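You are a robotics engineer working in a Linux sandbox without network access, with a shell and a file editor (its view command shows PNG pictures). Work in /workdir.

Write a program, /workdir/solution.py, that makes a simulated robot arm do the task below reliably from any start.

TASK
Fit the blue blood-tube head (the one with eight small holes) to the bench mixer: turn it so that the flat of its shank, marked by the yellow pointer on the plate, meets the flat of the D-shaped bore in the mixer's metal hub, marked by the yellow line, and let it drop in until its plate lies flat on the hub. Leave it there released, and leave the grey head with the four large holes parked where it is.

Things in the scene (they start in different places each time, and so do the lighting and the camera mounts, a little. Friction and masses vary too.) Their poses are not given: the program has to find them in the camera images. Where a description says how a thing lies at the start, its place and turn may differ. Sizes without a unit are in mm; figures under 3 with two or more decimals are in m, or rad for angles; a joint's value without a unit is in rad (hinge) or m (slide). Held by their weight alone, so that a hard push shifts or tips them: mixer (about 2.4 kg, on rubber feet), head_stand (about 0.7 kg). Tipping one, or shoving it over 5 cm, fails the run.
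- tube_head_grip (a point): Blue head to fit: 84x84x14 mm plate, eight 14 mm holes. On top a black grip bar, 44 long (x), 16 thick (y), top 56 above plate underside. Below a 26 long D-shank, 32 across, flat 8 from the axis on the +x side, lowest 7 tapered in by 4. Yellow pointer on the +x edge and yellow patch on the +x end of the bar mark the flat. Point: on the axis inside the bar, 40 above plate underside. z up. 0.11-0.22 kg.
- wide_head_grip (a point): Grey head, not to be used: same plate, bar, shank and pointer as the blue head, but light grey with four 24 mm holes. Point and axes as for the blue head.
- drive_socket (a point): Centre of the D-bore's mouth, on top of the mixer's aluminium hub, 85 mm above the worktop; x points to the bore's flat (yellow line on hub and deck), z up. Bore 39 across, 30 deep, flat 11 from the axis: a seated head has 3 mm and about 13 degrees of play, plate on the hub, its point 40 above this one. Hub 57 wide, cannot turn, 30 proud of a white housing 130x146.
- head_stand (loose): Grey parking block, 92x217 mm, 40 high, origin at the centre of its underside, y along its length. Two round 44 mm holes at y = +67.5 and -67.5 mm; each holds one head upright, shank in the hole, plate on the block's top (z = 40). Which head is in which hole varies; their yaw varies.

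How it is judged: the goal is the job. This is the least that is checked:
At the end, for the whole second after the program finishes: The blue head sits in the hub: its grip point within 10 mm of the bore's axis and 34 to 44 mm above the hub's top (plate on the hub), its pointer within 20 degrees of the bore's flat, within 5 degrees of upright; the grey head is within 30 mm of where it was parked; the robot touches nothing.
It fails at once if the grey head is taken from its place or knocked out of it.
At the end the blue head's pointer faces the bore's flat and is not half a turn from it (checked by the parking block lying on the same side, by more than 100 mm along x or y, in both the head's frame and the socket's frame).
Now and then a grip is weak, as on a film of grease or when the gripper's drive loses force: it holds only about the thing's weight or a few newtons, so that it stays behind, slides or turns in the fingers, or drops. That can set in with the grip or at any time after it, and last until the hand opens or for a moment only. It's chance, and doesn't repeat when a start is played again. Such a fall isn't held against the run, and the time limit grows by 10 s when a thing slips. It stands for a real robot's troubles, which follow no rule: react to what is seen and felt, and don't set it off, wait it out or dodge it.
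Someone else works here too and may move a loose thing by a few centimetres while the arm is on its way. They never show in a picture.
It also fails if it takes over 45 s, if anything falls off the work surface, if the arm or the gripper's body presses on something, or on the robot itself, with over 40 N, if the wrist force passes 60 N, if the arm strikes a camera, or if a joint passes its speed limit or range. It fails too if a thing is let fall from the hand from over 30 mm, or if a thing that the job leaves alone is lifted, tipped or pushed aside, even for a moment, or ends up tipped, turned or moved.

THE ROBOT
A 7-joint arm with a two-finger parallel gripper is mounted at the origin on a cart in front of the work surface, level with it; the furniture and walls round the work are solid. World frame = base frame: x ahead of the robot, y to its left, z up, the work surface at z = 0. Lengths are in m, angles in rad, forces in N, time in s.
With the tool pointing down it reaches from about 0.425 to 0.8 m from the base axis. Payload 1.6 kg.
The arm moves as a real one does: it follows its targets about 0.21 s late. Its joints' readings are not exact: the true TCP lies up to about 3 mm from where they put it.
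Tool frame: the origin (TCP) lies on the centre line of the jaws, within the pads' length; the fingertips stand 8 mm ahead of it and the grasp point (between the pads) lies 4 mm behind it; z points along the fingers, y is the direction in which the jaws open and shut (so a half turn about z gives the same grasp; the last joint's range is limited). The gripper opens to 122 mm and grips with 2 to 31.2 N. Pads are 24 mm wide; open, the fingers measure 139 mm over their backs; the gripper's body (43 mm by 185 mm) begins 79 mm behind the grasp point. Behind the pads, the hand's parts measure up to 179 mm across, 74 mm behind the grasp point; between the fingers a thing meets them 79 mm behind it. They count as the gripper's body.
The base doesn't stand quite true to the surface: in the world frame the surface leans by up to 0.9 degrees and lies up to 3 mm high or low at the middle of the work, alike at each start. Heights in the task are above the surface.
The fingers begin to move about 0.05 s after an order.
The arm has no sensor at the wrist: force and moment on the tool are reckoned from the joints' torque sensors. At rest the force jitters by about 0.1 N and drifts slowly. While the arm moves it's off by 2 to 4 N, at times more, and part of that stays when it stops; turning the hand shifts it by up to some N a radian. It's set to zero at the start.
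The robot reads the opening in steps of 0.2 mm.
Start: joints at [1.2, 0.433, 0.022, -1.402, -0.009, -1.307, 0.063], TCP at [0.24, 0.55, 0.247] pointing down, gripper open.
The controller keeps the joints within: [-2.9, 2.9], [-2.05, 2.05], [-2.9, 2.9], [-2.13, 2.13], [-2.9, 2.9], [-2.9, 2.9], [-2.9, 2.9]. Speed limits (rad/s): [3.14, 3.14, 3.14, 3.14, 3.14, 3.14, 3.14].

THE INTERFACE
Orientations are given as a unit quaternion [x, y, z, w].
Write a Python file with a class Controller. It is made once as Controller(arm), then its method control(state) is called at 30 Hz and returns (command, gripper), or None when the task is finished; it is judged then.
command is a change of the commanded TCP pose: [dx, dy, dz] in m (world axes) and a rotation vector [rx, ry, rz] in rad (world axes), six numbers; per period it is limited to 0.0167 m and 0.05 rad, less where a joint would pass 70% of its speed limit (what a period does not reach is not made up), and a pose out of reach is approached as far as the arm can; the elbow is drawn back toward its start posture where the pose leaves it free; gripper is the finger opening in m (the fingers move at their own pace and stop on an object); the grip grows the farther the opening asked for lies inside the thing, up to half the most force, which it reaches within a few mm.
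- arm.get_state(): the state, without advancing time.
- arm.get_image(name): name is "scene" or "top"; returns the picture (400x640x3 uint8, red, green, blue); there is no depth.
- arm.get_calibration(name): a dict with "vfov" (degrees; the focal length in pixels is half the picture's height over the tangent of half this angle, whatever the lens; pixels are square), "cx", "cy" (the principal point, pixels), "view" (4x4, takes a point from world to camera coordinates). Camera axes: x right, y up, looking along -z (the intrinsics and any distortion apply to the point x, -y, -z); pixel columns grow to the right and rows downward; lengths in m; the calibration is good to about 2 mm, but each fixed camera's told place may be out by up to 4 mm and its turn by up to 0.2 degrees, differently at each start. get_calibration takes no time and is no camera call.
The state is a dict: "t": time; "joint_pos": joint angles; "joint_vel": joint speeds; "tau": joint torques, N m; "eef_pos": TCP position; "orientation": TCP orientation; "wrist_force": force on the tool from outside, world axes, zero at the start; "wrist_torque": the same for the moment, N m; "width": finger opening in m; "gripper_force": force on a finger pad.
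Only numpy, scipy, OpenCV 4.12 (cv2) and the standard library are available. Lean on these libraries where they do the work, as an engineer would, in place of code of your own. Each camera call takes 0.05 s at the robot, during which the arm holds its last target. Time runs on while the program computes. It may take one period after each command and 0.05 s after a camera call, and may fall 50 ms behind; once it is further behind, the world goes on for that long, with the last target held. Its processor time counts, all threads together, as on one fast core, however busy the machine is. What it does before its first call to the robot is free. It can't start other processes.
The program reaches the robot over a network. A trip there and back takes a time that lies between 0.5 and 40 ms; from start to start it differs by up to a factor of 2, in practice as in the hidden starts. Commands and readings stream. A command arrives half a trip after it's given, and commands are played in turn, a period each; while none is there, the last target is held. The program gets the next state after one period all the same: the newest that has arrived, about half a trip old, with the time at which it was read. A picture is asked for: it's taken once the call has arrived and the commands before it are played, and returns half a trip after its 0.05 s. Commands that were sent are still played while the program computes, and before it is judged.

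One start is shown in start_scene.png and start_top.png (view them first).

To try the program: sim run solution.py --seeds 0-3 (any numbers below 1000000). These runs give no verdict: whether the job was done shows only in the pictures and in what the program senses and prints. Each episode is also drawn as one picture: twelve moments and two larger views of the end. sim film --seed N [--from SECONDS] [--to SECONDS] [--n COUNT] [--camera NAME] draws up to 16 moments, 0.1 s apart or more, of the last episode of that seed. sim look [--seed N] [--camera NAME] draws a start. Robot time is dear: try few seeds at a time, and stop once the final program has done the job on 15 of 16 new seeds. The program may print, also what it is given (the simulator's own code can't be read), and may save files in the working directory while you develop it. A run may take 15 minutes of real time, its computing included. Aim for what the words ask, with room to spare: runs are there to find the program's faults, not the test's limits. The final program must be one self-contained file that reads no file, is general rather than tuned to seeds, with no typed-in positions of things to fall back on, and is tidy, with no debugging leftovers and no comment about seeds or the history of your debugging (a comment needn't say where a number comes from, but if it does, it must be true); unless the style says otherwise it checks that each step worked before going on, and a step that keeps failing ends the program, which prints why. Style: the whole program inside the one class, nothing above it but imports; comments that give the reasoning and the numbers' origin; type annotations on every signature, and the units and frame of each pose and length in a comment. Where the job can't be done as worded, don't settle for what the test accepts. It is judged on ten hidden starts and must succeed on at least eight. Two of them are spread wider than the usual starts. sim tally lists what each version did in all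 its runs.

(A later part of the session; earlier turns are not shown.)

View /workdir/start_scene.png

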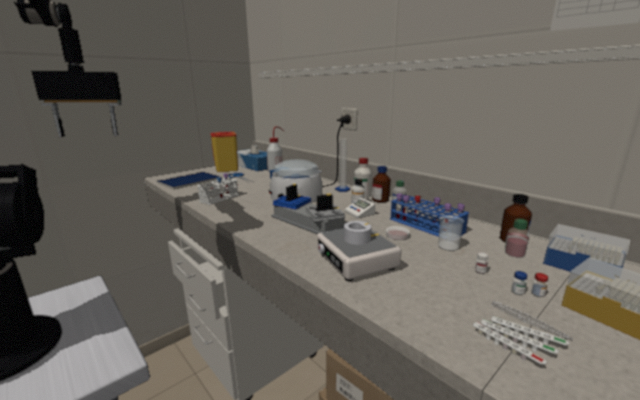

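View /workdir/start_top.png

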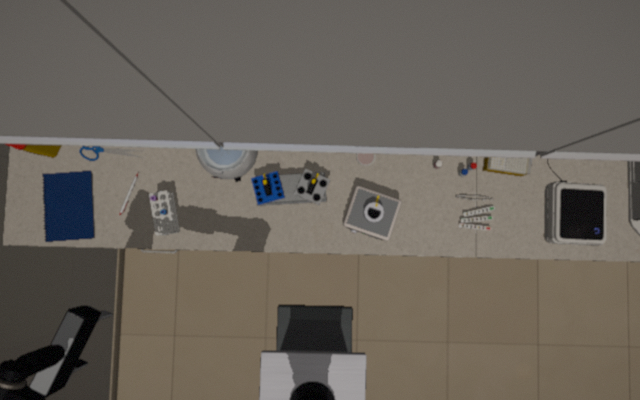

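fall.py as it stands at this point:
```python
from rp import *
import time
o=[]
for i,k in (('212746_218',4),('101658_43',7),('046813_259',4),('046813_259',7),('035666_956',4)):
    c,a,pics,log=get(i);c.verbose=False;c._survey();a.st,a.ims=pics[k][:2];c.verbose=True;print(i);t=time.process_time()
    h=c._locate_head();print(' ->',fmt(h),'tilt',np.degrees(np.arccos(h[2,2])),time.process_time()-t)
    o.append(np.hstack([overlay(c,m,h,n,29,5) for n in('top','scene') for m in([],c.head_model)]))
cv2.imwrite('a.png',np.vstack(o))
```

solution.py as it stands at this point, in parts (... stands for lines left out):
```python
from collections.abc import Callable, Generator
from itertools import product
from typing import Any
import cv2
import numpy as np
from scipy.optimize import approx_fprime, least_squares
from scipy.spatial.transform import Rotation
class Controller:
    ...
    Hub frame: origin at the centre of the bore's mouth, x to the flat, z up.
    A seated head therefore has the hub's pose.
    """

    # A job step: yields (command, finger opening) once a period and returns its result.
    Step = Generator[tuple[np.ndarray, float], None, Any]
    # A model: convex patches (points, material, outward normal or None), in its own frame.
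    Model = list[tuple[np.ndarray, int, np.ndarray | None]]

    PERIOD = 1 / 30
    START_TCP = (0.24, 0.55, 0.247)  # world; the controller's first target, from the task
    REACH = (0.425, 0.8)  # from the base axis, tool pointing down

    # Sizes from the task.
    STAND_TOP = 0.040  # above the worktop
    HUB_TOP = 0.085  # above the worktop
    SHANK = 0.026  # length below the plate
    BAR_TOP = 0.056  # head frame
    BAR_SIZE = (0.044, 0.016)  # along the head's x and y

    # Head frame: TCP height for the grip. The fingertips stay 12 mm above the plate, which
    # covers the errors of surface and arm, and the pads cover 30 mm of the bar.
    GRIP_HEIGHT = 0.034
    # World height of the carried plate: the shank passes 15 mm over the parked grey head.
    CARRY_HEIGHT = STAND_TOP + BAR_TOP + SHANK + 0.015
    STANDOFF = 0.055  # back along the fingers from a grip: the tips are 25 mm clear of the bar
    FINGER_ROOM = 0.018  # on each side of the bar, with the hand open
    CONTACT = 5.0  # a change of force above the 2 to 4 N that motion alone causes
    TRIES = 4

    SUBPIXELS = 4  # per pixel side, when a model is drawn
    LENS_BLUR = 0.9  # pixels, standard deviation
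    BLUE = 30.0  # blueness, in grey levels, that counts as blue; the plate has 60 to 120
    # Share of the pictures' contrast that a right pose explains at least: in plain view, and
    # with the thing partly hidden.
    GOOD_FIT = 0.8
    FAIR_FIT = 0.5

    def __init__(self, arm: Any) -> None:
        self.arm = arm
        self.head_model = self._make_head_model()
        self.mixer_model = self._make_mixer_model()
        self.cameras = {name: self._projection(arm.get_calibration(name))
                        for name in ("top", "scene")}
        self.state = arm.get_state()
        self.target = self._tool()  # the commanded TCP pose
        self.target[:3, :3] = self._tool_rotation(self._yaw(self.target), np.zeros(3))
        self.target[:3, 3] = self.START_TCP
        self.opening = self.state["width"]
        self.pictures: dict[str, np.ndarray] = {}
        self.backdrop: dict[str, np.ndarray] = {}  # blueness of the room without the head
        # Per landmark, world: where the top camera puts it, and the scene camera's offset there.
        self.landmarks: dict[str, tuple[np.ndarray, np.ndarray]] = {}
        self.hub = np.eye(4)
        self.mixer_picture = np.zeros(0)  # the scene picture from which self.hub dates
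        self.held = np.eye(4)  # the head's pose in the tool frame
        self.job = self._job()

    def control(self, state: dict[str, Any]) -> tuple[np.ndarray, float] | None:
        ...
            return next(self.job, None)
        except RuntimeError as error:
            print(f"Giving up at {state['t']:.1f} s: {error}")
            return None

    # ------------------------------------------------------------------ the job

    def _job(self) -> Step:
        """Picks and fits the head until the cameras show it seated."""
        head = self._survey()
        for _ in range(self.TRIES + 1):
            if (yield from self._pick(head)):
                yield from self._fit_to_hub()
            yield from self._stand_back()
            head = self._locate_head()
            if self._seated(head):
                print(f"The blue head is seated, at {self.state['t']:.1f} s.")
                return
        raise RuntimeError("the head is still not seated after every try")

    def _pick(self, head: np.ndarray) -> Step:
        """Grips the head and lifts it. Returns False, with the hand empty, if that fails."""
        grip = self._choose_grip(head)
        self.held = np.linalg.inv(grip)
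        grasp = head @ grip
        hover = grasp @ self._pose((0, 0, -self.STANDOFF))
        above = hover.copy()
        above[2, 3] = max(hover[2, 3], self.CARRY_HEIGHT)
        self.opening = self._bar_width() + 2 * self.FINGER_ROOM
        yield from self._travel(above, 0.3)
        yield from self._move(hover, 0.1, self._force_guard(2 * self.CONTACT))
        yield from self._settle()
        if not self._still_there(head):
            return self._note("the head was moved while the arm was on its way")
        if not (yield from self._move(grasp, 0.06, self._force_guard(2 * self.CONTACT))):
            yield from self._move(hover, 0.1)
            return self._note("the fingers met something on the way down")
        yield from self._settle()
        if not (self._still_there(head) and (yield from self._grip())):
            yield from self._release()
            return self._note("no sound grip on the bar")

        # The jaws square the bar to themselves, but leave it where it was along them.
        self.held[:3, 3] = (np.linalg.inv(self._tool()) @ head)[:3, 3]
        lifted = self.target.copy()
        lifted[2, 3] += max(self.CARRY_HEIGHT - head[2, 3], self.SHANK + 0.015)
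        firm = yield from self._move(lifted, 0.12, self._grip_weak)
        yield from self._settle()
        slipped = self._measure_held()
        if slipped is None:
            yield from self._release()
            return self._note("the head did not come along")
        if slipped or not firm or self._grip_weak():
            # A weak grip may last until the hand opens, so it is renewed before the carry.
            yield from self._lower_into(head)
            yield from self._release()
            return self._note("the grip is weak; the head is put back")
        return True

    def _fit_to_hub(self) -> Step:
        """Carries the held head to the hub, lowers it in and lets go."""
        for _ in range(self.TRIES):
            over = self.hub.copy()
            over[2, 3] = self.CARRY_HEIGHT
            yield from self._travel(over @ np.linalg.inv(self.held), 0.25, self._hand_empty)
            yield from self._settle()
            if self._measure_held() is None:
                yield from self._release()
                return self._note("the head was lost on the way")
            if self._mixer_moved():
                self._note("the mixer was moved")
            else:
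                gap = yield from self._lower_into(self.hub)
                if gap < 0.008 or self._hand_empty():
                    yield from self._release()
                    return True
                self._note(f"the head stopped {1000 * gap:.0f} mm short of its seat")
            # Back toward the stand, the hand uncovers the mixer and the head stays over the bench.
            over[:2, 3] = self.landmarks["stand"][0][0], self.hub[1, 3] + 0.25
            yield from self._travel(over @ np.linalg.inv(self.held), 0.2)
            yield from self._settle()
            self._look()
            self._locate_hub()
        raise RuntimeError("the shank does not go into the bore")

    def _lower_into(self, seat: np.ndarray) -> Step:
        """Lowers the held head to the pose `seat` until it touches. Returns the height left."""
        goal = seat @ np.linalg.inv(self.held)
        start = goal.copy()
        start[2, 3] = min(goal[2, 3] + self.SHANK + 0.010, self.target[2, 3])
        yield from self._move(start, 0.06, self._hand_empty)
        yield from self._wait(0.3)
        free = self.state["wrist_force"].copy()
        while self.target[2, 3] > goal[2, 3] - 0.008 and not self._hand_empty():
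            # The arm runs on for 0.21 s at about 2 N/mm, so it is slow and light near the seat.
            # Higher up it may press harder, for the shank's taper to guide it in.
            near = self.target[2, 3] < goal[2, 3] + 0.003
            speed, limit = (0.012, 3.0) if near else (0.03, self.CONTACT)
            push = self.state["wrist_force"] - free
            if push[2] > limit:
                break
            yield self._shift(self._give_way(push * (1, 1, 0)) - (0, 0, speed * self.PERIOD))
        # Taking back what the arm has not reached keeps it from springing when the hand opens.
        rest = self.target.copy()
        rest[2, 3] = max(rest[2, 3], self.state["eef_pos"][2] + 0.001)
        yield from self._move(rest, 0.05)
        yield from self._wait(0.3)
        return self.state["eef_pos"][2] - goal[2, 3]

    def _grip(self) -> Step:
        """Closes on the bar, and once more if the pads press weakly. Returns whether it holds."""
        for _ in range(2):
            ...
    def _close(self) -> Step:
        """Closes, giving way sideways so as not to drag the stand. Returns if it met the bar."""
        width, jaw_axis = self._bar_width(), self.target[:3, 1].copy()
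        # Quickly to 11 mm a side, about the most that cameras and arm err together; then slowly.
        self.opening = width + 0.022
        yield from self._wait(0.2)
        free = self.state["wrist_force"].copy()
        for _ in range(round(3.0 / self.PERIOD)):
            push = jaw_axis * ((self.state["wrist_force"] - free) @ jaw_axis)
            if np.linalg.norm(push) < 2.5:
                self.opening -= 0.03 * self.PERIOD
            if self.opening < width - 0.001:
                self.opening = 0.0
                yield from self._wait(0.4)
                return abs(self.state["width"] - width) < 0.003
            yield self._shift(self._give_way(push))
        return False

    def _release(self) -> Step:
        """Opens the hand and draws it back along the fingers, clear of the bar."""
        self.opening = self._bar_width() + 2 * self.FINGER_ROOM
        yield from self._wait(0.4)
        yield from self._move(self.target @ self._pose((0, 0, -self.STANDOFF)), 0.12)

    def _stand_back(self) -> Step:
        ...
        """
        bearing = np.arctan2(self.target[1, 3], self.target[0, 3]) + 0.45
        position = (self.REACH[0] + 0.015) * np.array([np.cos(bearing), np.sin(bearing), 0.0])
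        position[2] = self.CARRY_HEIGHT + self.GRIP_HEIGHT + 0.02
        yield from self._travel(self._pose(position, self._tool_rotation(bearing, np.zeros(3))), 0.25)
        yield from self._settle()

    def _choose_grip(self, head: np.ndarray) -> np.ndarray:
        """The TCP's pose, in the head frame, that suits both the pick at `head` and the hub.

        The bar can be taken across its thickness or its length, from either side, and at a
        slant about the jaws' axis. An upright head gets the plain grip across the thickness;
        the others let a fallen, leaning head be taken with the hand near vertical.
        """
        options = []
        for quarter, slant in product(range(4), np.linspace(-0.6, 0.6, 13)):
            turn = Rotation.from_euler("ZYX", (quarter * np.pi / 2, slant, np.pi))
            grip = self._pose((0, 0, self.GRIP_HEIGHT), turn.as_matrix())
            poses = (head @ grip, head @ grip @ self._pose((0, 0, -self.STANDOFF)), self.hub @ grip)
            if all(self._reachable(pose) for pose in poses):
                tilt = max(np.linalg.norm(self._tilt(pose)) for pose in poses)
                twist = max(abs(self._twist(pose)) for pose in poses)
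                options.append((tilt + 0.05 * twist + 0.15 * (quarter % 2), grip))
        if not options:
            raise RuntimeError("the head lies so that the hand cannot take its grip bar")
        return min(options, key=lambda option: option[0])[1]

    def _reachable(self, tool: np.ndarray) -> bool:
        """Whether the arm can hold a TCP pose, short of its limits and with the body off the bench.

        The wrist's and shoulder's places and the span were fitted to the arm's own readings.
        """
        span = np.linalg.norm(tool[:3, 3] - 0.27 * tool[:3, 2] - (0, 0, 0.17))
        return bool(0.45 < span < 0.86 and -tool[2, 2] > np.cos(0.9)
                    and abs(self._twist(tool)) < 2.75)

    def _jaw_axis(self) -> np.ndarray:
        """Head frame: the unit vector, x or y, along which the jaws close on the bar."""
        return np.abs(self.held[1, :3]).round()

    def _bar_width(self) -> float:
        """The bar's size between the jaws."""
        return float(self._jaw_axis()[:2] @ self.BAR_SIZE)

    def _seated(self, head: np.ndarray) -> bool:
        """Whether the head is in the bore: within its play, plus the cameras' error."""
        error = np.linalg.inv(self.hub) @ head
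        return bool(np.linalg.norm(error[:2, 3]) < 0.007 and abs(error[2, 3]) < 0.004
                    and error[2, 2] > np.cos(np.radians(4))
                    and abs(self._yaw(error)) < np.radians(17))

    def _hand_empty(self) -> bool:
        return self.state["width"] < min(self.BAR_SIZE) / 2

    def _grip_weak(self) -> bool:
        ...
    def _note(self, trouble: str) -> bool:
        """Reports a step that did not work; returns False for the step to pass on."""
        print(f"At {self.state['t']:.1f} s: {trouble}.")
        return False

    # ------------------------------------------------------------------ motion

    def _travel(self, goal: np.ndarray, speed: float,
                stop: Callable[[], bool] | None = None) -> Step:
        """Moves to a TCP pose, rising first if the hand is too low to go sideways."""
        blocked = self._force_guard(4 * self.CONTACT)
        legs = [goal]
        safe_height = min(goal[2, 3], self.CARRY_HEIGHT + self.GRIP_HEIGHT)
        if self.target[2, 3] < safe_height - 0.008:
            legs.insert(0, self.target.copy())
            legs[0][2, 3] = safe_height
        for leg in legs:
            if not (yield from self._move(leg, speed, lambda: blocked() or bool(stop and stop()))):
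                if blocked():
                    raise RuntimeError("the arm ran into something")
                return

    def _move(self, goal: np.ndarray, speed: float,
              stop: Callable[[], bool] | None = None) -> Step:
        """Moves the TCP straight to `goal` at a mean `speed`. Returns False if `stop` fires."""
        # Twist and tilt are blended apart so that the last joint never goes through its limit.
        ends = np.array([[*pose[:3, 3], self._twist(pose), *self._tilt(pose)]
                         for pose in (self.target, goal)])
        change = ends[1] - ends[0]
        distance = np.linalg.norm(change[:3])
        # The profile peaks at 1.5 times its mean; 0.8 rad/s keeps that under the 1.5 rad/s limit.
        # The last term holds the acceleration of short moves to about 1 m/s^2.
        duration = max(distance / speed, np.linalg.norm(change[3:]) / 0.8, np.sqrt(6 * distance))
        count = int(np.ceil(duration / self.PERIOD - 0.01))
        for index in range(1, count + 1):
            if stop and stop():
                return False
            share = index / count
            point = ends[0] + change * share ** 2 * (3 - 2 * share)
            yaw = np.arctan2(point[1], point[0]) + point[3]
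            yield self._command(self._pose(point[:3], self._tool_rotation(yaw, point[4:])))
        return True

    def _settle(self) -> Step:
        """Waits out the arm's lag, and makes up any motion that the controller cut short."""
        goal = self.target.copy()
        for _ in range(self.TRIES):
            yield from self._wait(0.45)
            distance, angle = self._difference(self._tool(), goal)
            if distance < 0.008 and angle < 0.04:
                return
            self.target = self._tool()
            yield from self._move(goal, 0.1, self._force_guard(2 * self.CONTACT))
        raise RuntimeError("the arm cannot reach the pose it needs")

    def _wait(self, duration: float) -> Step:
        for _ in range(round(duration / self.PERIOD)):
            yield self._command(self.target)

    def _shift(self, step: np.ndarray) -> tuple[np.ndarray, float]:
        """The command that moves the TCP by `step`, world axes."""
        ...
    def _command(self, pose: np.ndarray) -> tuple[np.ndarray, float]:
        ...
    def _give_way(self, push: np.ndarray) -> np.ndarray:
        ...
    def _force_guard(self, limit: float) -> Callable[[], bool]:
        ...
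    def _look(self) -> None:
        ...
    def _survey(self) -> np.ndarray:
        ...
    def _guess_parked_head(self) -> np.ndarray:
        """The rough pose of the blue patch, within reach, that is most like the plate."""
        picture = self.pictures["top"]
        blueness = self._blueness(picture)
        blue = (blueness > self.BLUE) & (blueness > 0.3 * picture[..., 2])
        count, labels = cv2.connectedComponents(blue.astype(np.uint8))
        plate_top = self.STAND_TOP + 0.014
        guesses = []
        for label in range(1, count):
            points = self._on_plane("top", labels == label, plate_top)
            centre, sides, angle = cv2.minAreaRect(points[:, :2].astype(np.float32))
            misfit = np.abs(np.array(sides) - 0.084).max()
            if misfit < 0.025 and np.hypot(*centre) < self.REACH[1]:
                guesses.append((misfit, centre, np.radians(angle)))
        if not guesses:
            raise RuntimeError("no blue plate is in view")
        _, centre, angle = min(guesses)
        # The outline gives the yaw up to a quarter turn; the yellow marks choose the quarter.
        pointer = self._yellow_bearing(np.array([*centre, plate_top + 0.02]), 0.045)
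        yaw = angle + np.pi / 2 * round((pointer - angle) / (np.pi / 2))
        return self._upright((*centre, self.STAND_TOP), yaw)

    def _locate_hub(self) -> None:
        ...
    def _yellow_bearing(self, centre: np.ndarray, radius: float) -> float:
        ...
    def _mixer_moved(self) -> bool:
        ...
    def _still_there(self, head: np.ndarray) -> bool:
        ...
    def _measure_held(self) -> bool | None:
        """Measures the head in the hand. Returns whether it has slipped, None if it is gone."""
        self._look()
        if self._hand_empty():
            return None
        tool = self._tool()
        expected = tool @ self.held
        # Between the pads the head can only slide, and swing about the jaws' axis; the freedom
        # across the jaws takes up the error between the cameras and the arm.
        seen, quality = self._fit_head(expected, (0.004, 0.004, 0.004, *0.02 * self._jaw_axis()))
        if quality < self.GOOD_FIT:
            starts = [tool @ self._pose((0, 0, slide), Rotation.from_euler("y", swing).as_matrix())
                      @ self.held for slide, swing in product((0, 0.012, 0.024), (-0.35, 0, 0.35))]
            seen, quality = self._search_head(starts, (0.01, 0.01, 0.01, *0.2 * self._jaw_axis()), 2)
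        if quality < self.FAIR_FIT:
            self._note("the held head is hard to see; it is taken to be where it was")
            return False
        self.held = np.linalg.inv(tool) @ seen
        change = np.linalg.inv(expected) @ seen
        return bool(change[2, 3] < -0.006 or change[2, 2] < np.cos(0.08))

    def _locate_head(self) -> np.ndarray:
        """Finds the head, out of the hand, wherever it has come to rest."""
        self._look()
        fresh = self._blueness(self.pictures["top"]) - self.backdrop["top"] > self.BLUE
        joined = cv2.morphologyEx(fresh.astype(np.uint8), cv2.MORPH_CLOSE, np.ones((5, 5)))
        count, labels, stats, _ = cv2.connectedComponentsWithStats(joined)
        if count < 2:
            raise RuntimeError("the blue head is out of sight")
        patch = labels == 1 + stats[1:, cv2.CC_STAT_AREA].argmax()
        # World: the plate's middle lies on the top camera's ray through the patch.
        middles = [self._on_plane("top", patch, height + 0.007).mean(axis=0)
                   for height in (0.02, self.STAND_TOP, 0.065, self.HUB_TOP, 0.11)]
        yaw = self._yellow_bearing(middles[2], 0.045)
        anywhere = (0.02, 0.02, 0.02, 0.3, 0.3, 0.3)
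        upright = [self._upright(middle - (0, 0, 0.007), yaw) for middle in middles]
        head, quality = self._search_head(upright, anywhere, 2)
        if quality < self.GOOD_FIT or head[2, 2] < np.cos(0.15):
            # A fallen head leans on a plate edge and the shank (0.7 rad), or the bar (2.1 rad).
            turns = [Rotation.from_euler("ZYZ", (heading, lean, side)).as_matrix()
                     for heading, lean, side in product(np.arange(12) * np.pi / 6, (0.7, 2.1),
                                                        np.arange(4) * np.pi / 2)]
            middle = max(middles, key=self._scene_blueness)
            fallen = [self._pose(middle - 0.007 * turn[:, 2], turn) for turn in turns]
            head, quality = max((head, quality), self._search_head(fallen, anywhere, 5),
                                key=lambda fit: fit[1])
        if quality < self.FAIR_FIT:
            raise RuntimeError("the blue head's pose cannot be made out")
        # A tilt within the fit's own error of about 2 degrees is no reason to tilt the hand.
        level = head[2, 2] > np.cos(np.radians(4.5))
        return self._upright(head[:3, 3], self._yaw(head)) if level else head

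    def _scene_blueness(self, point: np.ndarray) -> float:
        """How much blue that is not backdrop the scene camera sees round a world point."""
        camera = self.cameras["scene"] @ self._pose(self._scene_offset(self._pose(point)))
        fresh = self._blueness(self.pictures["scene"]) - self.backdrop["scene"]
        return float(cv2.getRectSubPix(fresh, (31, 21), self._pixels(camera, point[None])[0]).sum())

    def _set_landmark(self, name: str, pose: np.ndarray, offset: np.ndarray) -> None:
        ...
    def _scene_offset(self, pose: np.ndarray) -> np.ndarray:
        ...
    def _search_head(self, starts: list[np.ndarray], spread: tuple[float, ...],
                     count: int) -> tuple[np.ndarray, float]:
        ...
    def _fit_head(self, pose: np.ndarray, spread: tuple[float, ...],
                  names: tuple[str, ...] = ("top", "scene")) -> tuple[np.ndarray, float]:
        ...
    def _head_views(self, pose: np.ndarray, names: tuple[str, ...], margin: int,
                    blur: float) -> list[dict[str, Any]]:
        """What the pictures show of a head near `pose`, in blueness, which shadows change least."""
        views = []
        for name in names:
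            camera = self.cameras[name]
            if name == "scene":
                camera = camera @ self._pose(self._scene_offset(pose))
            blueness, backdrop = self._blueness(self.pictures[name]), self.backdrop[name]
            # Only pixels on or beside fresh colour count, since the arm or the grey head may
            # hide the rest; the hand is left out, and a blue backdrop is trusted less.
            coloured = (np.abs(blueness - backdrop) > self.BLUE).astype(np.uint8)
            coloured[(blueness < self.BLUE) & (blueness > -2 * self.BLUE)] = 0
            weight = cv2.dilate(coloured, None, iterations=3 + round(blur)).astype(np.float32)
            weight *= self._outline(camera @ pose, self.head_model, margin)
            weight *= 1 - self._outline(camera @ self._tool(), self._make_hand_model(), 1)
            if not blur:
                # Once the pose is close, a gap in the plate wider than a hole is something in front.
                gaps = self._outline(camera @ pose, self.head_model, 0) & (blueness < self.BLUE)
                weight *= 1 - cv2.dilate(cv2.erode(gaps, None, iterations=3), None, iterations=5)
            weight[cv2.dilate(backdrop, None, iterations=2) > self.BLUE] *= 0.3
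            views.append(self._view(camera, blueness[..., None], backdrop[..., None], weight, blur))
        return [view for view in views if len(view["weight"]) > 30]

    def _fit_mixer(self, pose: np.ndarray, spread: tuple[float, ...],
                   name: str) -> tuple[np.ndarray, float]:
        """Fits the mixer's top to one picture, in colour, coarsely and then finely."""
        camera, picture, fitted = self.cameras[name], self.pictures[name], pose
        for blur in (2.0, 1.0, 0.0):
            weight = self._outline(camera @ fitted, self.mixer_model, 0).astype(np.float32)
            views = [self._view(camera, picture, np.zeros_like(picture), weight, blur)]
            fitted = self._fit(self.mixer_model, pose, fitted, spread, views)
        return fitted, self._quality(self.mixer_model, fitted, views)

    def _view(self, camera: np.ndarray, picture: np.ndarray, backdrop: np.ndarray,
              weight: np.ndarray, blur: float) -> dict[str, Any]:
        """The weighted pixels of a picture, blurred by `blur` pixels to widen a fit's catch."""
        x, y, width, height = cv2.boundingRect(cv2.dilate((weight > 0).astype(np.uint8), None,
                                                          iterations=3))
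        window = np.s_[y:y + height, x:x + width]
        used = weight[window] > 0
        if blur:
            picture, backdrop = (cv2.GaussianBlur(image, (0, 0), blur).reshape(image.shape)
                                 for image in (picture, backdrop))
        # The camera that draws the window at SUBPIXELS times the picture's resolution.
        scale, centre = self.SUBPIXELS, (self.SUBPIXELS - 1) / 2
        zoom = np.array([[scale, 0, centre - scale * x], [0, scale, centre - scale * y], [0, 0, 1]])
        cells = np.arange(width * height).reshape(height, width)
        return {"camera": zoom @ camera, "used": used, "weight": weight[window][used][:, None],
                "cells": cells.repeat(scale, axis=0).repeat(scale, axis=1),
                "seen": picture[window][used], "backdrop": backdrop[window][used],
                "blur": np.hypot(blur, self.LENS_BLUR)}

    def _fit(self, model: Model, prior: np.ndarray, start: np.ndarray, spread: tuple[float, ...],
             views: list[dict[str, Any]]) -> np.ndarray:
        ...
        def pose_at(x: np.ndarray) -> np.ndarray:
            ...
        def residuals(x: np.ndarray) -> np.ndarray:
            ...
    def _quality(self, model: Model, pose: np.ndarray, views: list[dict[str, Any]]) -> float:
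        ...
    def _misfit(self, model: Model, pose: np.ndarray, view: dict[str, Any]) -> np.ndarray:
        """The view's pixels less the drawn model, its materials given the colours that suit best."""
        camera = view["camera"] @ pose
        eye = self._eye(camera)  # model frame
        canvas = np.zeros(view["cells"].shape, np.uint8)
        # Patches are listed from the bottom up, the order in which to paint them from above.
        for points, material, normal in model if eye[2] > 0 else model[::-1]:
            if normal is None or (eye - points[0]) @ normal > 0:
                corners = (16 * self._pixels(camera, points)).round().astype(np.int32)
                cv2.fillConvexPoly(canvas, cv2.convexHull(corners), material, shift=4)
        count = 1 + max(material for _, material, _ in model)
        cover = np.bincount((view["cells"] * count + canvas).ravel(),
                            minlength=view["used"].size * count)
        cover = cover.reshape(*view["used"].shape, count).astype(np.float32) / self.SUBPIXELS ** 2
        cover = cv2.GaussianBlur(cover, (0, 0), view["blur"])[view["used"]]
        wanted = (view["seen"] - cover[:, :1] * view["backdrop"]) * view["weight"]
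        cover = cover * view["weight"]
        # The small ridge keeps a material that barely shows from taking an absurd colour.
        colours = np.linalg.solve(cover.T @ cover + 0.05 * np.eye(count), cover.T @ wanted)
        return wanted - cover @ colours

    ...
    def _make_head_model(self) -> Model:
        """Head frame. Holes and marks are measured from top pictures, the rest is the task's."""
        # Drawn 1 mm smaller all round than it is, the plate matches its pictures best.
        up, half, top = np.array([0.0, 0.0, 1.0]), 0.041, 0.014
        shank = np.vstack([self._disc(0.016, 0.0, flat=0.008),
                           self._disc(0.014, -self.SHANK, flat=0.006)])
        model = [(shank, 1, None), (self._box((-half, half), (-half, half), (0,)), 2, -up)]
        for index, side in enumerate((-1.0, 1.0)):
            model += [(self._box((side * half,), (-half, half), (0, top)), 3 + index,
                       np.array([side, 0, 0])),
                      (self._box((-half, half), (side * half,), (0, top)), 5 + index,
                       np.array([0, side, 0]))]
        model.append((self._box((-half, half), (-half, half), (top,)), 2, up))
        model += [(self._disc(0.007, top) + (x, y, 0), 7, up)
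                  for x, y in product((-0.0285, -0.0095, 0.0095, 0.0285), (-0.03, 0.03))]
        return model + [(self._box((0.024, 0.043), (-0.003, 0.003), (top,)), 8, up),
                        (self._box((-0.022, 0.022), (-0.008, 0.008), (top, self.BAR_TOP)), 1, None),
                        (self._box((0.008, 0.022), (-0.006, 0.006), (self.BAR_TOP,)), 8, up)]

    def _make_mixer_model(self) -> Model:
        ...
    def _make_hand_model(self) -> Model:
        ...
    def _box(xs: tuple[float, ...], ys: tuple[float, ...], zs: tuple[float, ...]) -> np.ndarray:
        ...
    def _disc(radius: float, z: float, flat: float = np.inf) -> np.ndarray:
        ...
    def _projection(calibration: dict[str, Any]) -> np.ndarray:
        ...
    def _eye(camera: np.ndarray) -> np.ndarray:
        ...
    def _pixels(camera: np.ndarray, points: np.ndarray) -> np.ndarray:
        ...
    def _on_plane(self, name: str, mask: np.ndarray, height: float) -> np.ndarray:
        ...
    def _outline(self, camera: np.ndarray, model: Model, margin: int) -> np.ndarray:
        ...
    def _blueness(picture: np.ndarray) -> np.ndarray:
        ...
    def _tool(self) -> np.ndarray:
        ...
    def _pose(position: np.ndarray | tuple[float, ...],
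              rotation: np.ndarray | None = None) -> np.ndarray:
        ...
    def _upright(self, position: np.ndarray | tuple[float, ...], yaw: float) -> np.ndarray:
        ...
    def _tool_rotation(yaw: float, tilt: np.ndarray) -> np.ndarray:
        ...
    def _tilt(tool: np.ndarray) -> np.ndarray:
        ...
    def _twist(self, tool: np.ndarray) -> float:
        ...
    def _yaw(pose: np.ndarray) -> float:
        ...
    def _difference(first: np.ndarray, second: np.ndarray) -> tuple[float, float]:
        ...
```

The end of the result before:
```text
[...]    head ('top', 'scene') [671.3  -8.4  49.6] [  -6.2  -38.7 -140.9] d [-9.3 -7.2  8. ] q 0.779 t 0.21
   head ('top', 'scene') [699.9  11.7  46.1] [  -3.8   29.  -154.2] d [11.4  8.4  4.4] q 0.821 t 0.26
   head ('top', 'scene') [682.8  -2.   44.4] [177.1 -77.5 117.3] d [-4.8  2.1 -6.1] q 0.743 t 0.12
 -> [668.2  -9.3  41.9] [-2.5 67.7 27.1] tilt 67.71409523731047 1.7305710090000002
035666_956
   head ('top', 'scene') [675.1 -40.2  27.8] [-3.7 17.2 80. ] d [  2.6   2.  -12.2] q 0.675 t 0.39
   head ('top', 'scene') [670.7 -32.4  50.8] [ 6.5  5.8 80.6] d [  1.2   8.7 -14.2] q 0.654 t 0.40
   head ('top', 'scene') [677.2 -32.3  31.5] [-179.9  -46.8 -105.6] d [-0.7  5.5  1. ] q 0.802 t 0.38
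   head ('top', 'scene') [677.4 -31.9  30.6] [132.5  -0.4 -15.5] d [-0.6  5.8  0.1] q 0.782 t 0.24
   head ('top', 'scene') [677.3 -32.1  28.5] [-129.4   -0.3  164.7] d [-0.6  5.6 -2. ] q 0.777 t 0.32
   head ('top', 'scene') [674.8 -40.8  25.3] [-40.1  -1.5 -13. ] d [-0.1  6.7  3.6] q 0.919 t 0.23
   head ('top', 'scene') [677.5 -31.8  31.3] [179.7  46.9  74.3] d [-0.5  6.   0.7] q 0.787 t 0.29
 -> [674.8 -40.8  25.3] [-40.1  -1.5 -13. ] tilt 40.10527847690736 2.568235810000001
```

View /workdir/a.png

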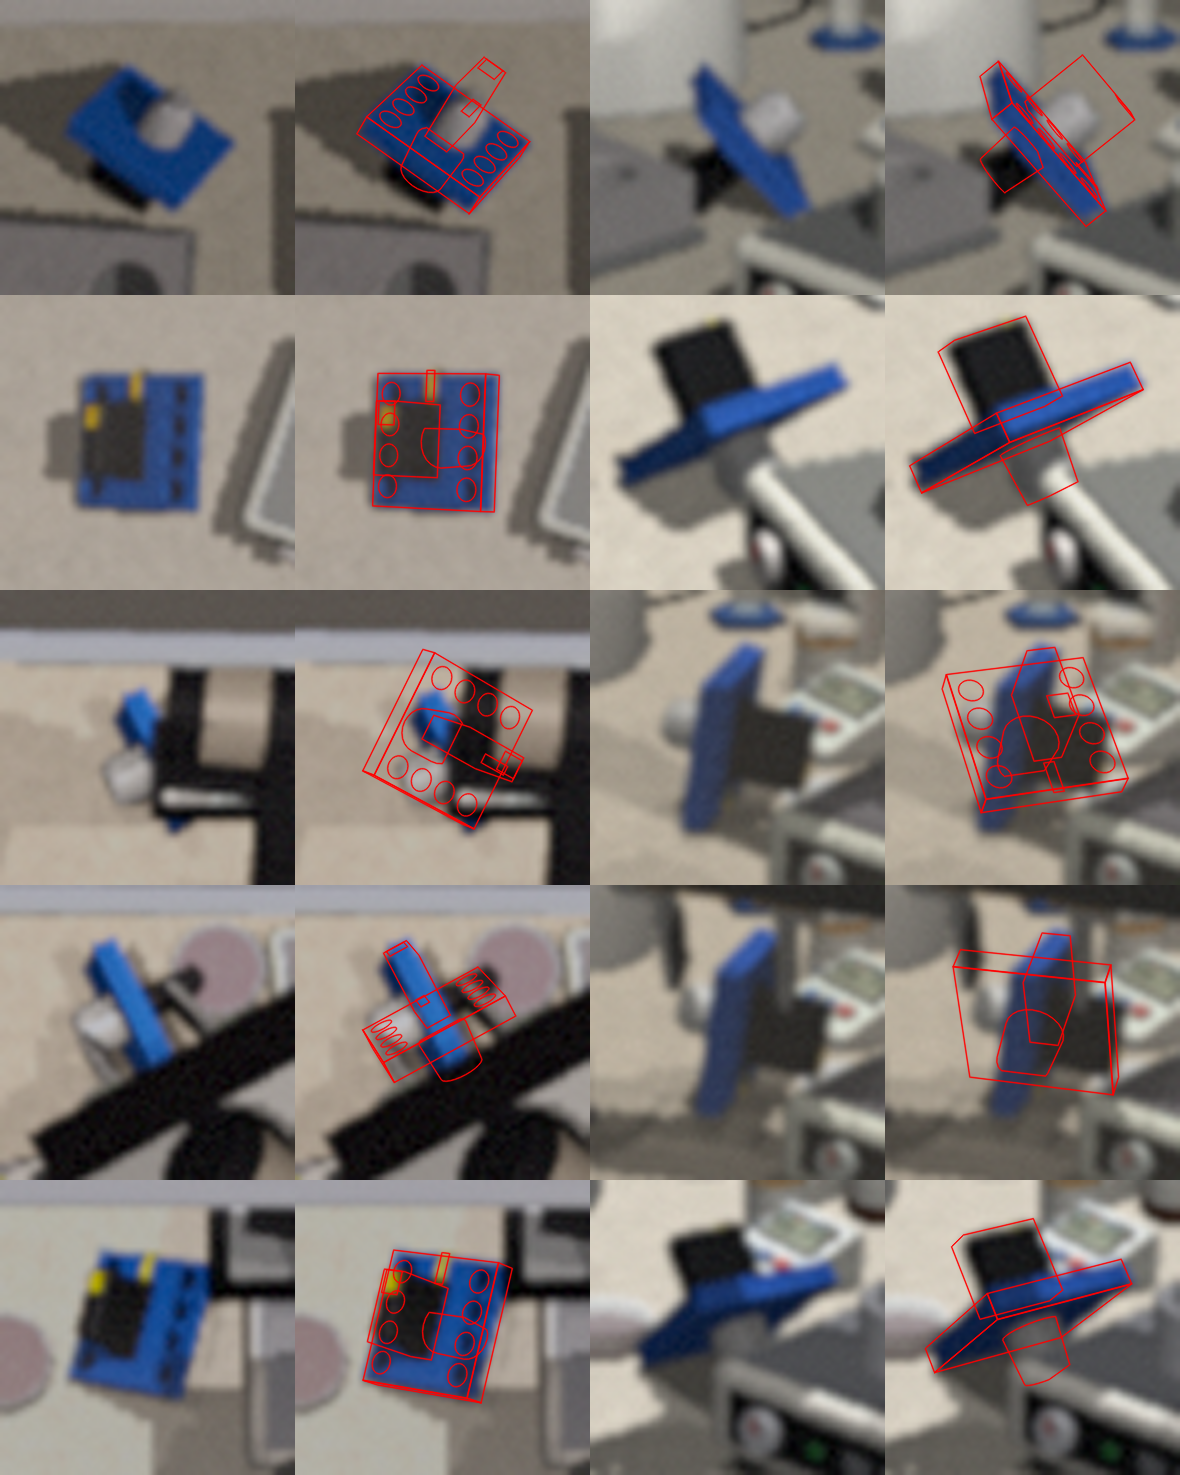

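```bash
cd /workdir; python3 - <<'E'
s=open('solution.py').read()
def rep(a,b):
    global s
    assert s.count(a)==1,a
    s=s.replace(a,b)
def between(a,b,new):
    global s
    i=s.index(a);j=s.index(b,i);s=s[:i]+new+s[j:]
between("    def _job(","    def _lower_into",'''    def _job(self) -> Step:
        """Picks and fits the head until the cameras show it seated."""
        head = self._survey()
        for _ in range(self.TRIES):
            if plan := self._plan(head, self._bar_grips(), [self.hub]):
                if (yield from self._pick(head, plan[0])):
                    yield from self._fit_to_hub()
            else:
                yield from self._turn_over(head)
            yield from self._stand_back()
            head = self._locate_head()
            if self._seated(head):
                print(f"The blue head is seated, at {self.state['t']:.1f} s.")
                return
        raise RuntimeError("the head is still not seated after every try")

    def _pick(self, head: np.ndarray, grip: Grip) -> Step:
        """Grips the head and lifts it. Returns False, with the hand empty, if that fails."""
        self.held, self.grip_width = np.linalg.inv(grip[0]), grip[1]
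        grasp = head @ grip[0]
        hover = grasp @ self._pose((0, 0, -self.STANDOFF))
        above = hover.copy()
        above[2, 3] = max(hover[2, 3], self.CARRY_HEIGHT)
        self.opening = self.grip_width + 2 * self.FINGER_ROOM
        yield from self._travel(above, 0.3)
        for goal in (hover, grasp):
            before = self.target.copy()
            if not (yield from self._approach(goal)):
                yield from self._move(before, 0.1)
                return self._note("the fingers met something on the way down")
            if not self._still_there(head):
                yield from self._move(before, 0.1)
                return self._note("the head was moved while the arm was on its way")
        if not (yield from self._grip()):
            yield from self._release()
            return self._note("no sound grip on the head")

        # The jaws square the head to themselves, but leave it where it was along them.
        self.held[:3, 3] = (np.linalg.inv(self._tool()) @ head)[:3, 3]
        lifted = self.target.copy()
        lifted[2, 3] += max(self.CARRY_HEIGHT - head[2, 3], self.SHANK + 0.015)
        firm = yield from self._move(lifted, 0.12, self._grip_weak)
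        yield from self._wait(self.SETTLE)
        slipped = self._measure_held()
        if slipped is None:
            yield from self._release()
            return self._note("the head did not come along")
        if slipped or not firm or self._grip_weak():
            # A weak grip may last until the hand opens, so it is renewed before the carry.
            yield from self._lower_into(head)
            yield from self._release()
            return self._note("the grip is weak; the head is put back")
        return True

    def _fit_to_hub(self) -> Step:
        """Carries the held head to the hub, lowers it in and lets go."""
        for _ in range(self.TRIES):
            if not (yield from self._carry_over(self.hub)):
                return
            if self._mixer_moved():
                self._note("the mixer was moved")
            else:
                gap = yield from self._lower_into(self.hub)
                # A shank on the rim leaves 26 mm; within 8 mm it is in the bore and drops home.
                if gap < 0.008 or self._hand_empty():
                    yield from self._release()
                    return
                self._note(f"the head stopped {1000 * gap:.0f} mm short of its seat")
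            # Back toward the stand, the hand uncovers the mixer and the head stays over the bench.
            aside = self.hub.copy()
            aside[:2, 3] = self.landmarks["stand"][0][0], self.hub[1, 3] + 0.25
            if not (yield from self._carry_over(aside)):
                return
            self._locate_hub()
        raise RuntimeError("the shank does not go into the bore")

    def _turn_over(self, head: np.ndarray) -> Step:
        """Takes a head that has fallen on its bar by the plate, and lays it down bar up."""
        self._note("the head's grip bar is out of the hand's reach")
        spot = self._clear_spot() + (0, 0, self.PLATE / 2 * np.sin(self.LEAN_ON_SHANK))
        rests = [self._pose(spot, turn) for turn in self._leaning(self.LEAN_ON_SHANK)]
        plan = self._plan(head, self._plate_grips(), rests)
        if plan is None:
            raise RuntimeError("the head has fallen where the hand cannot take it")
        grip, rest = plan
        if (yield from self._pick(head, grip)) and (yield from self._carry_over(rest)):
            yield from self._lower_into(rest)
            yield from self._release()

    def _carry_over(self, place: np.ndarray) -> Step:
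        """Carries the head over the pose `place` and measures it. Returns False if it is lost."""
        over = place.copy()
        over[2, 3] = self.CARRY_HEIGHT
        yield from self._travel(over @ np.linalg.inv(self.held), 0.25, self._hand_empty)
        if self._measure_held() is None:
            yield from self._release()
            return self._note("the head was lost on the way")
        return True

''')
rep("width, jaw_axis = self._bar_width(), self.target[:3, 1].copy()","width, jaw_axis = self.grip_width, self.target[:3, 1].copy()")
rep("self.opening = self._bar_width() + 2","self.opening = self.grip_width + 2")
rep('''0.25)
        yield from self._settle()

''','''0.25)

''')
between("    def _choose_grip(","    def _reachable",'''    def _bar_grips(self) -> list[Grip]:
        """The grips on the bar, the plain ones across its thickness first.

        Slanted grips and those across its length let a leaning head be taken with the hand
        near vertical.
        """
        return [(self._grip_pose(self.GRIP_HEIGHT, quarter, slant), self.BAR[1 - quarter % 2])
                for quarter, slant in product((0, 2, 1, 3), np.linspace(-0.6, 0.6, 13))]

    def _plate_grips(self) -> list[Grip]:
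        """The grips across the plate's middle; the head passes between the fingers at any slant."""
        return [(self._grip_pose(self.PLATE_TOP / 2, quarter, slant), self.PLATE)
                for quarter, slant in product(range(4), np.arange(-2.4, 2.5, 0.1))]

    def _grip_pose(self, height: float, quarter: int, slant: float) -> np.ndarray:
        """Head frame: the TCP on the axis, turned by quarters and slanted about the jaws' axis."""
        turn = Rotation.from_euler("ZYX", (quarter * np.pi / 2, slant, np.pi))
        return self._pose((0, 0, height), turn.as_matrix())

    def _plan(self, head: np.ndarray, grips: list[Grip],
              goals: list[np.ndarray]) -> tuple[Grip, np.ndarray] | None:
        """The grip and goal pose for the head that tilt and twist the hand least, if any."""
        best, least = None, np.inf
        for grip in grips:
            grasp = head @ grip[0]
            pick = max(self._strain(grasp), self._strain(grasp @ self._pose((0, 0, -self.STANDOFF))))
            for goal in goals if pick < least else ():
                # 5 rad per m of width: the narrow grip wins unless it costs 0.14 rad more tilt.
                cost = max(pick, self._strain(goal @ grip[0])) + 5 * grip[1]
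                if cost < least:
                    best, least = (grip, goal), cost
        return best

''')
between("    def _reachable","    def _seated",'''    def _strain(self, tool: np.ndarray) -> float:
        """How awkward a TCP pose is, as its tilt plus a little for twist; infinite if beyond reach.

        The places of wrist and shoulder and the span between them were fitted to the arm's
        readings. Tilted by over 0.9 rad, the gripper's body would come down among the things.
        """
        span = np.linalg.norm(tool[:3, 3] - 0.27 * tool[:3, 2] - (0, 0, 0.17))
        tilt = np.arccos(np.clip(-tool[2, 2], -1, 1))
        if tilt > 0.9 or not 0.45 < span < 0.86:
            return np.inf
        twist = abs(self._twist(tool))
        return tilt + 0.05 * twist if twist < 2.75 else np.inf

    @staticmethod
    def _leaning(lean: float) -> list[np.ndarray]:
        """The head's rotations that lean it by `lean` onto any plate edge, in 12 headings."""
        angles = list(product(np.arange(12) * np.pi / 6, (lean,), np.arange(4) * np.pi / 2))
        return list(Rotation.from_euler("ZYZ", angles).as_matrix())

''')
between("    def _travel(","    def _move(",'''    def _travel(self, goal: np.ndarray, speed: float,
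                stop: Callable[[], bool] | None = None) -> Step:
        """Moves through free space to a TCP pose, rising first if low, and comes to rest."""
        blocked = self._force_guard(4 * self.CONTACT)
        legs = [goal]
        safe_height = min(goal[2, 3], self.CARRY_HEIGHT + self.GRIP_HEIGHT)
        if self.target[2, 3] < safe_height - 0.008:
            legs.insert(0, self.target.copy())
            legs[0][2, 3] = safe_height
        for _ in range(self.TRIES):
            for leg in legs:
                yield from self._move(leg, speed, lambda: blocked() or bool(stop and stop()))
            if blocked():
                raise RuntimeError("the arm ran into something")
            yield from self._wait(self.SETTLE)
            if self._arrived():
                return
            # The controller does not make up motion that it has cut short, so that is done here.
            yield from self._wait(self.SETTLE)
            self.target, legs = self._tool(), [goal]
        raise RuntimeError("the arm cannot reach the pose it needs")

    def _approach(self, goal: np.ndarray) -> Step:
        """Moves slowly to a TCP pose among things. Returns whether it got there untouched."""
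        if self._difference(self.target, goal)[0] < 0.001:
            return True
        touched = self._force_guard(1.5 * self.CONTACT)
        if not (yield from self._move(goal, 0.06, touched)):
            return False
        yield from self._wait(self.SETTLE)
        return self._arrived() and not touched()

''')
between("    def _settle(","    def _wait(",'''    def _arrived(self) -> bool:
        """Whether the TCP is at its target, but for the few mm that joint friction leaves."""
        distance, angle = self._difference(self._tool(), self.target)
        return distance < 0.010 and angle < 0.05

''')
rep('''    PERIOD = 1 / 30
''','''    # A grip: the TCP's pose in the head frame, and the head's width between the jaws.
    Grip = tuple[np.ndarray, float]

    PERIOD = 1 / 30
    SETTLE = 0.45  # twice the arm's lag
''')
rep("np.ndarray | None]]\n\n    # A grip","np.ndarray | None]]\n    # A grip")
rep('''    BAR_SIZE = (0.044, 0.016)  # along the head's x and y
''','''    BAR = (0.044, 0.016)  # sizes along the head's x and y
    PLATE = 0.084  # side
    PLATE_TOP = 0.014  # head frame
    # A fallen head's tilt, on a plate edge and the shank's tip or the bar's top; from the sizes.
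    LEAN_ON_SHANK = 0.71
    LEAN_ON_BAR = 2.15
''')
rep("min(self.BAR_SIZE)","min(self.BAR)")
rep("    TRIES = 4\n","    TRIES = 5\n")
rep("        self.job = ","        self.grip_width = min(self.BAR)\n        self.job = ")
rep("        plate_top = self.STAND_TOP + 0.014","        plate_top = self.STAND_TOP + self.PLATE_TOP")
rep("np.array(sides) - 0.084","np.array(sides) - self.PLATE")
rep("up, half, top = np.array([0.0, 0.0, 1.0]), 0.041, 0.014","up, half, top = np.array([0.0, 0.0, 1.0]), self.PLATE / 2 - 0.001, self.PLATE_TOP")
rep("        expected = tool @ self.held\n","        expected = tool @ self.held\n        jaw_axis = np.abs(self.held[1, :3]).round()  # head frame\n")
s=s.replace("self._jaw_axis()","jaw_axis")
rep('''        change = np.linalg.inv(expected) @ seen
        return bool(change[2, 3] < -0.006 or change[2, 2] < np.cos(0.08))''','''        # Both limits lie beyond the measurement's own error, up to about 4 mm and 0.07 rad.
        return bool(seen[2, 3] < expected[2, 3] - 0.006 or self._difference(seen, expected)[1] > 0.1)''')
between("            # A fallen head leans on a plate edge and","            middle = max",'''            turns = [turn for lean in (self.LEAN_ON_SHANK, np.pi / 2, self.LEAN_ON_BAR)
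                     for turn in self._leaning(lean)]
''')
rep('''    def _scene_blueness(''','''    def _clear_spot(self) -> np.ndarray:
        """The world point of the worktop, abreast of the stand, farthest from any outline."""
        edges = cv2.Canny(self.pictures["top"].astype(np.uint8), 40, 80)
        room = cv2.distanceTransform(255 - edges, cv2.DIST_L2, 3)
        spots = np.array([(self.landmarks["stand"][0][0], y, 0.0)
                          for y in np.arange(-0.4, 0.4, 0.01)])
        columns, rows = self._pixels(self.cameras["top"], spots).round().astype(int).T
        return spots[room[rows, columns].argmax()]

    def _scene_blueness(''')
rep('''            views.append(self._view(camera, blueness[..., None], backdrop[..., None], weight, blur))
''','''            views.append(self._view(camera, blueness[..., None], backdrop[..., None], weight, blur,
                                    np.array(self.HEAD_BLUENESS)))
''')
rep("np.zeros_like(picture), weight, blur)]","np.zeros_like(picture), weight, blur,\n                                np.array([(0, 255)]))]")
rep('''weight: np.ndarray, blur: float) -> dict[str, Any]:
        """The weighted pixels of a picture, blurred by `blur` pixels to widen a fit's catch."""''','''weight: np.ndarray, blur: float, limits: np.ndarray) -> dict[str, Any]:
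        """The weighted pixels of a picture, blurred by `blur` pixels to widen a fit's catch.

        `limits` holds the least and the most that each material may show, in grey levels.
        """''')
rep('''"blur": np.hypot(blur, self.LENS_BLUR)}''','''"blur": np.hypot(blur, self.LENS_BLUR), "limits": limits}''')
rep("return wanted - cover @ colours",'return wanted - cover @ np.clip(colours, view["limits"][:, :1], view["limits"][:, 1:])')
rep('''    # Share of the pictures' contrast''','''    # The blueness that the head's materials may have in any light: a shift of the backdrop, bar
    # and shank, the plate's flat faces and four sides, the holes, the yellow marks.
    HEAD_BLUENESS = ((-30, 30), (-30, 20), *[(30, 200)] * 5, (-20, 120), (-250, -40))
    # Share of the pictures' contrast''')
open('solution.py','w').write(s)
E
sed -i "s/('046813_259',4),('046813_259',7),('035666_956',4)/('046813_259',5),('046813_259',8),('035666_956',5)/; s/^    o.append/    t=time.process_time();p=c._plan(h,c._bar_grips(),[c.hub]);sp=c._clear_spot();q=p or c._plan(h,c._plate_grips(),[c._pose(sp+[0,0,.027],r) for r in c._leaning(.71)]);print('plan',bool(p),sp*1e3,q and (q[0][1],c._strain(h@q[0][0]),c._strain(q[1]@q[0][0])),time.process_time()-t)\n    o.append/" fall.py
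OMP_NUM_THREADS=1 python3 fall.py
```

View /workdir/a.png

```text
212746_218
   head ('top', 'scene') [668.2  53.7  32.9] [ -2.2  52.  -38.4] d [-3.6 -0.1 12.9] q 0.951 t 0.43
   head ('top', 'scene') [668.   53.2  32.8] [ -51.8   -2.3 -127.1] d [ 0.2 -2.9 11.1] q 0.930 t 0.29
   head ('top', 'scene') [668.3  54.2  33.1] [52.1  1.3 53.4] d [ 0.5 -1.9 11.4] q 0.940 t 0.25
 -> [668.2  53.7  32.9] [ -2.2  52.  -38.4] tilt 52.02233448544307 1.527659696
plan True [ 574.8 -330.     0. ] (0.016, np.float64(0.44338451941421786), np.float64(0.5134323009301477)) 0.054951285000000016
101658_43
   head ('top', 'scene') [559.7 -92.3  26.1] [-1.7 40.5 87.9] d [  1.1   2.7 -13.9] q 0.892 t 0.51
   head ('top', 'scene') [559.6 -92.4  26. ] [-1.8 40.5 87.9] d [0.3 4.1 6. ] q 0.887 t 0.67
   head ('top', 'scene') [559.8 -93.2  26.3] [-40.7  -1.4  -1.2] d [  1.2   6.5 -15.4] q 0.955 t 0.41
 -> [559.8 -93.2  26.3] [-40.7  -1.4  -1.2] tilt 40.73835149875666 2.30764092
plan True [549.6  50.    0. ] (0.044, np.float64(0.385047074055833), np.float64(0.4747384235465593)) 0.0796812530000004
046813_259
   head ('top', 'scene') [680.8   0.6  24.3] [20.4 40.5 81. ] d [ -2.8  -0.1 -15.7] q 0.460 t 0.30
   head ('top', 'scene') [663.8  14.5  69.6] [-4.9 13.8 52.9] d [-16.6  13.7   4.6] q 0.667 t 0.27
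   head ('top', 'scene') [683.6  -3.3  40.1] [  4.3 -84.7 -66.6] d [-3.4  2.1 -6.9] q 0.946 t 0.23
 -> [683.6  -3.3  40.1] [  4.3 -84.7 -66.6] tilt 84.7031468788959 1.1960894589999995
plan True [ 524.2 -250.     0. ] (0.016, np.float64(0.9349200165484514), np.float64(0.6177176897279875)) 0.027008950999999115
046813_259
   head ('top', 'scene') [681.2   7.3  48.3] [  7.3 -32.5  51.5] d [-2.3  6.6  8.3] q 0.305 t 0.15
   head ('top', 'scene') [671.8  28.5  26.7] [ 19.2  -0.4 115.9] d [ -8.6  27.7 -38.3] q 0.604 t 0.26
   head ('top', 'scene') [682.9  -3.8  39.6] [  3.8 -85.2 -66.6] d [-4.   1.5 -7.4] q 0.948 t 0.16
 -> [682.9  -3.8  39.6] [  3.8 -85.2 -66.6] tilt 85.2587518492512 0.8968974580000015
plan True [ 524.2 -250.     0. ] (0.016, np.float64(0.9449714337228524), np.float64(0.6177176897279875)) 0.021595677000000535
035666_956
   head ('top', 'scene') [675.3 -40.2  24. ] [ 0.2 43.3 75.7] d [  3.   2. -16.] q 0.825 t 0.22
   head ('top', 'scene') [675.5 -39.9  24.4] [-0.2 42.5 75.4] d [0.8 3.2 4.4] q 0.826 t 0.23
   head ('top', 'scene') [678.  -31.4  32.8] [134.8   0.5 -15. ] d [0.3 6.6 2. ] q 0.828 t 0.30
   head ('top', 'scene') [678.  -31.7  32.4] [-179.3   46.2   75.4] d [0.3 6.4 1.6] q 0.830 t 0.52
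   head ('top', 'scene') [678.  -32.1  32. ] [ 179.8  -46.6 -104.8] d [0.3 5.9 1.2] q 0.845 t 0.45
   head ('top', 'scene') [678.  -31.5  31.4] [-132.8   -0.7  165.1] d [0.4 6.6 0.6] q 0.830 t 0.54
   head ('top', 'scene') [675.  -40.3  24.9] [ 42.2  -0.1 166.1] d [2.6 6.7 3.2] q 0.821 t 0.27
 -> [678.  -32.1  32. ] [ 179.8  -46.6 -104.8] tilt 133.37786318486658 2.835265334999999
plan False [ 533.3 -340.     0. ] (0.084, np.float64(0.7960680603228716), np.float64(0.8922143431476812)) 0.08530476799999853
```

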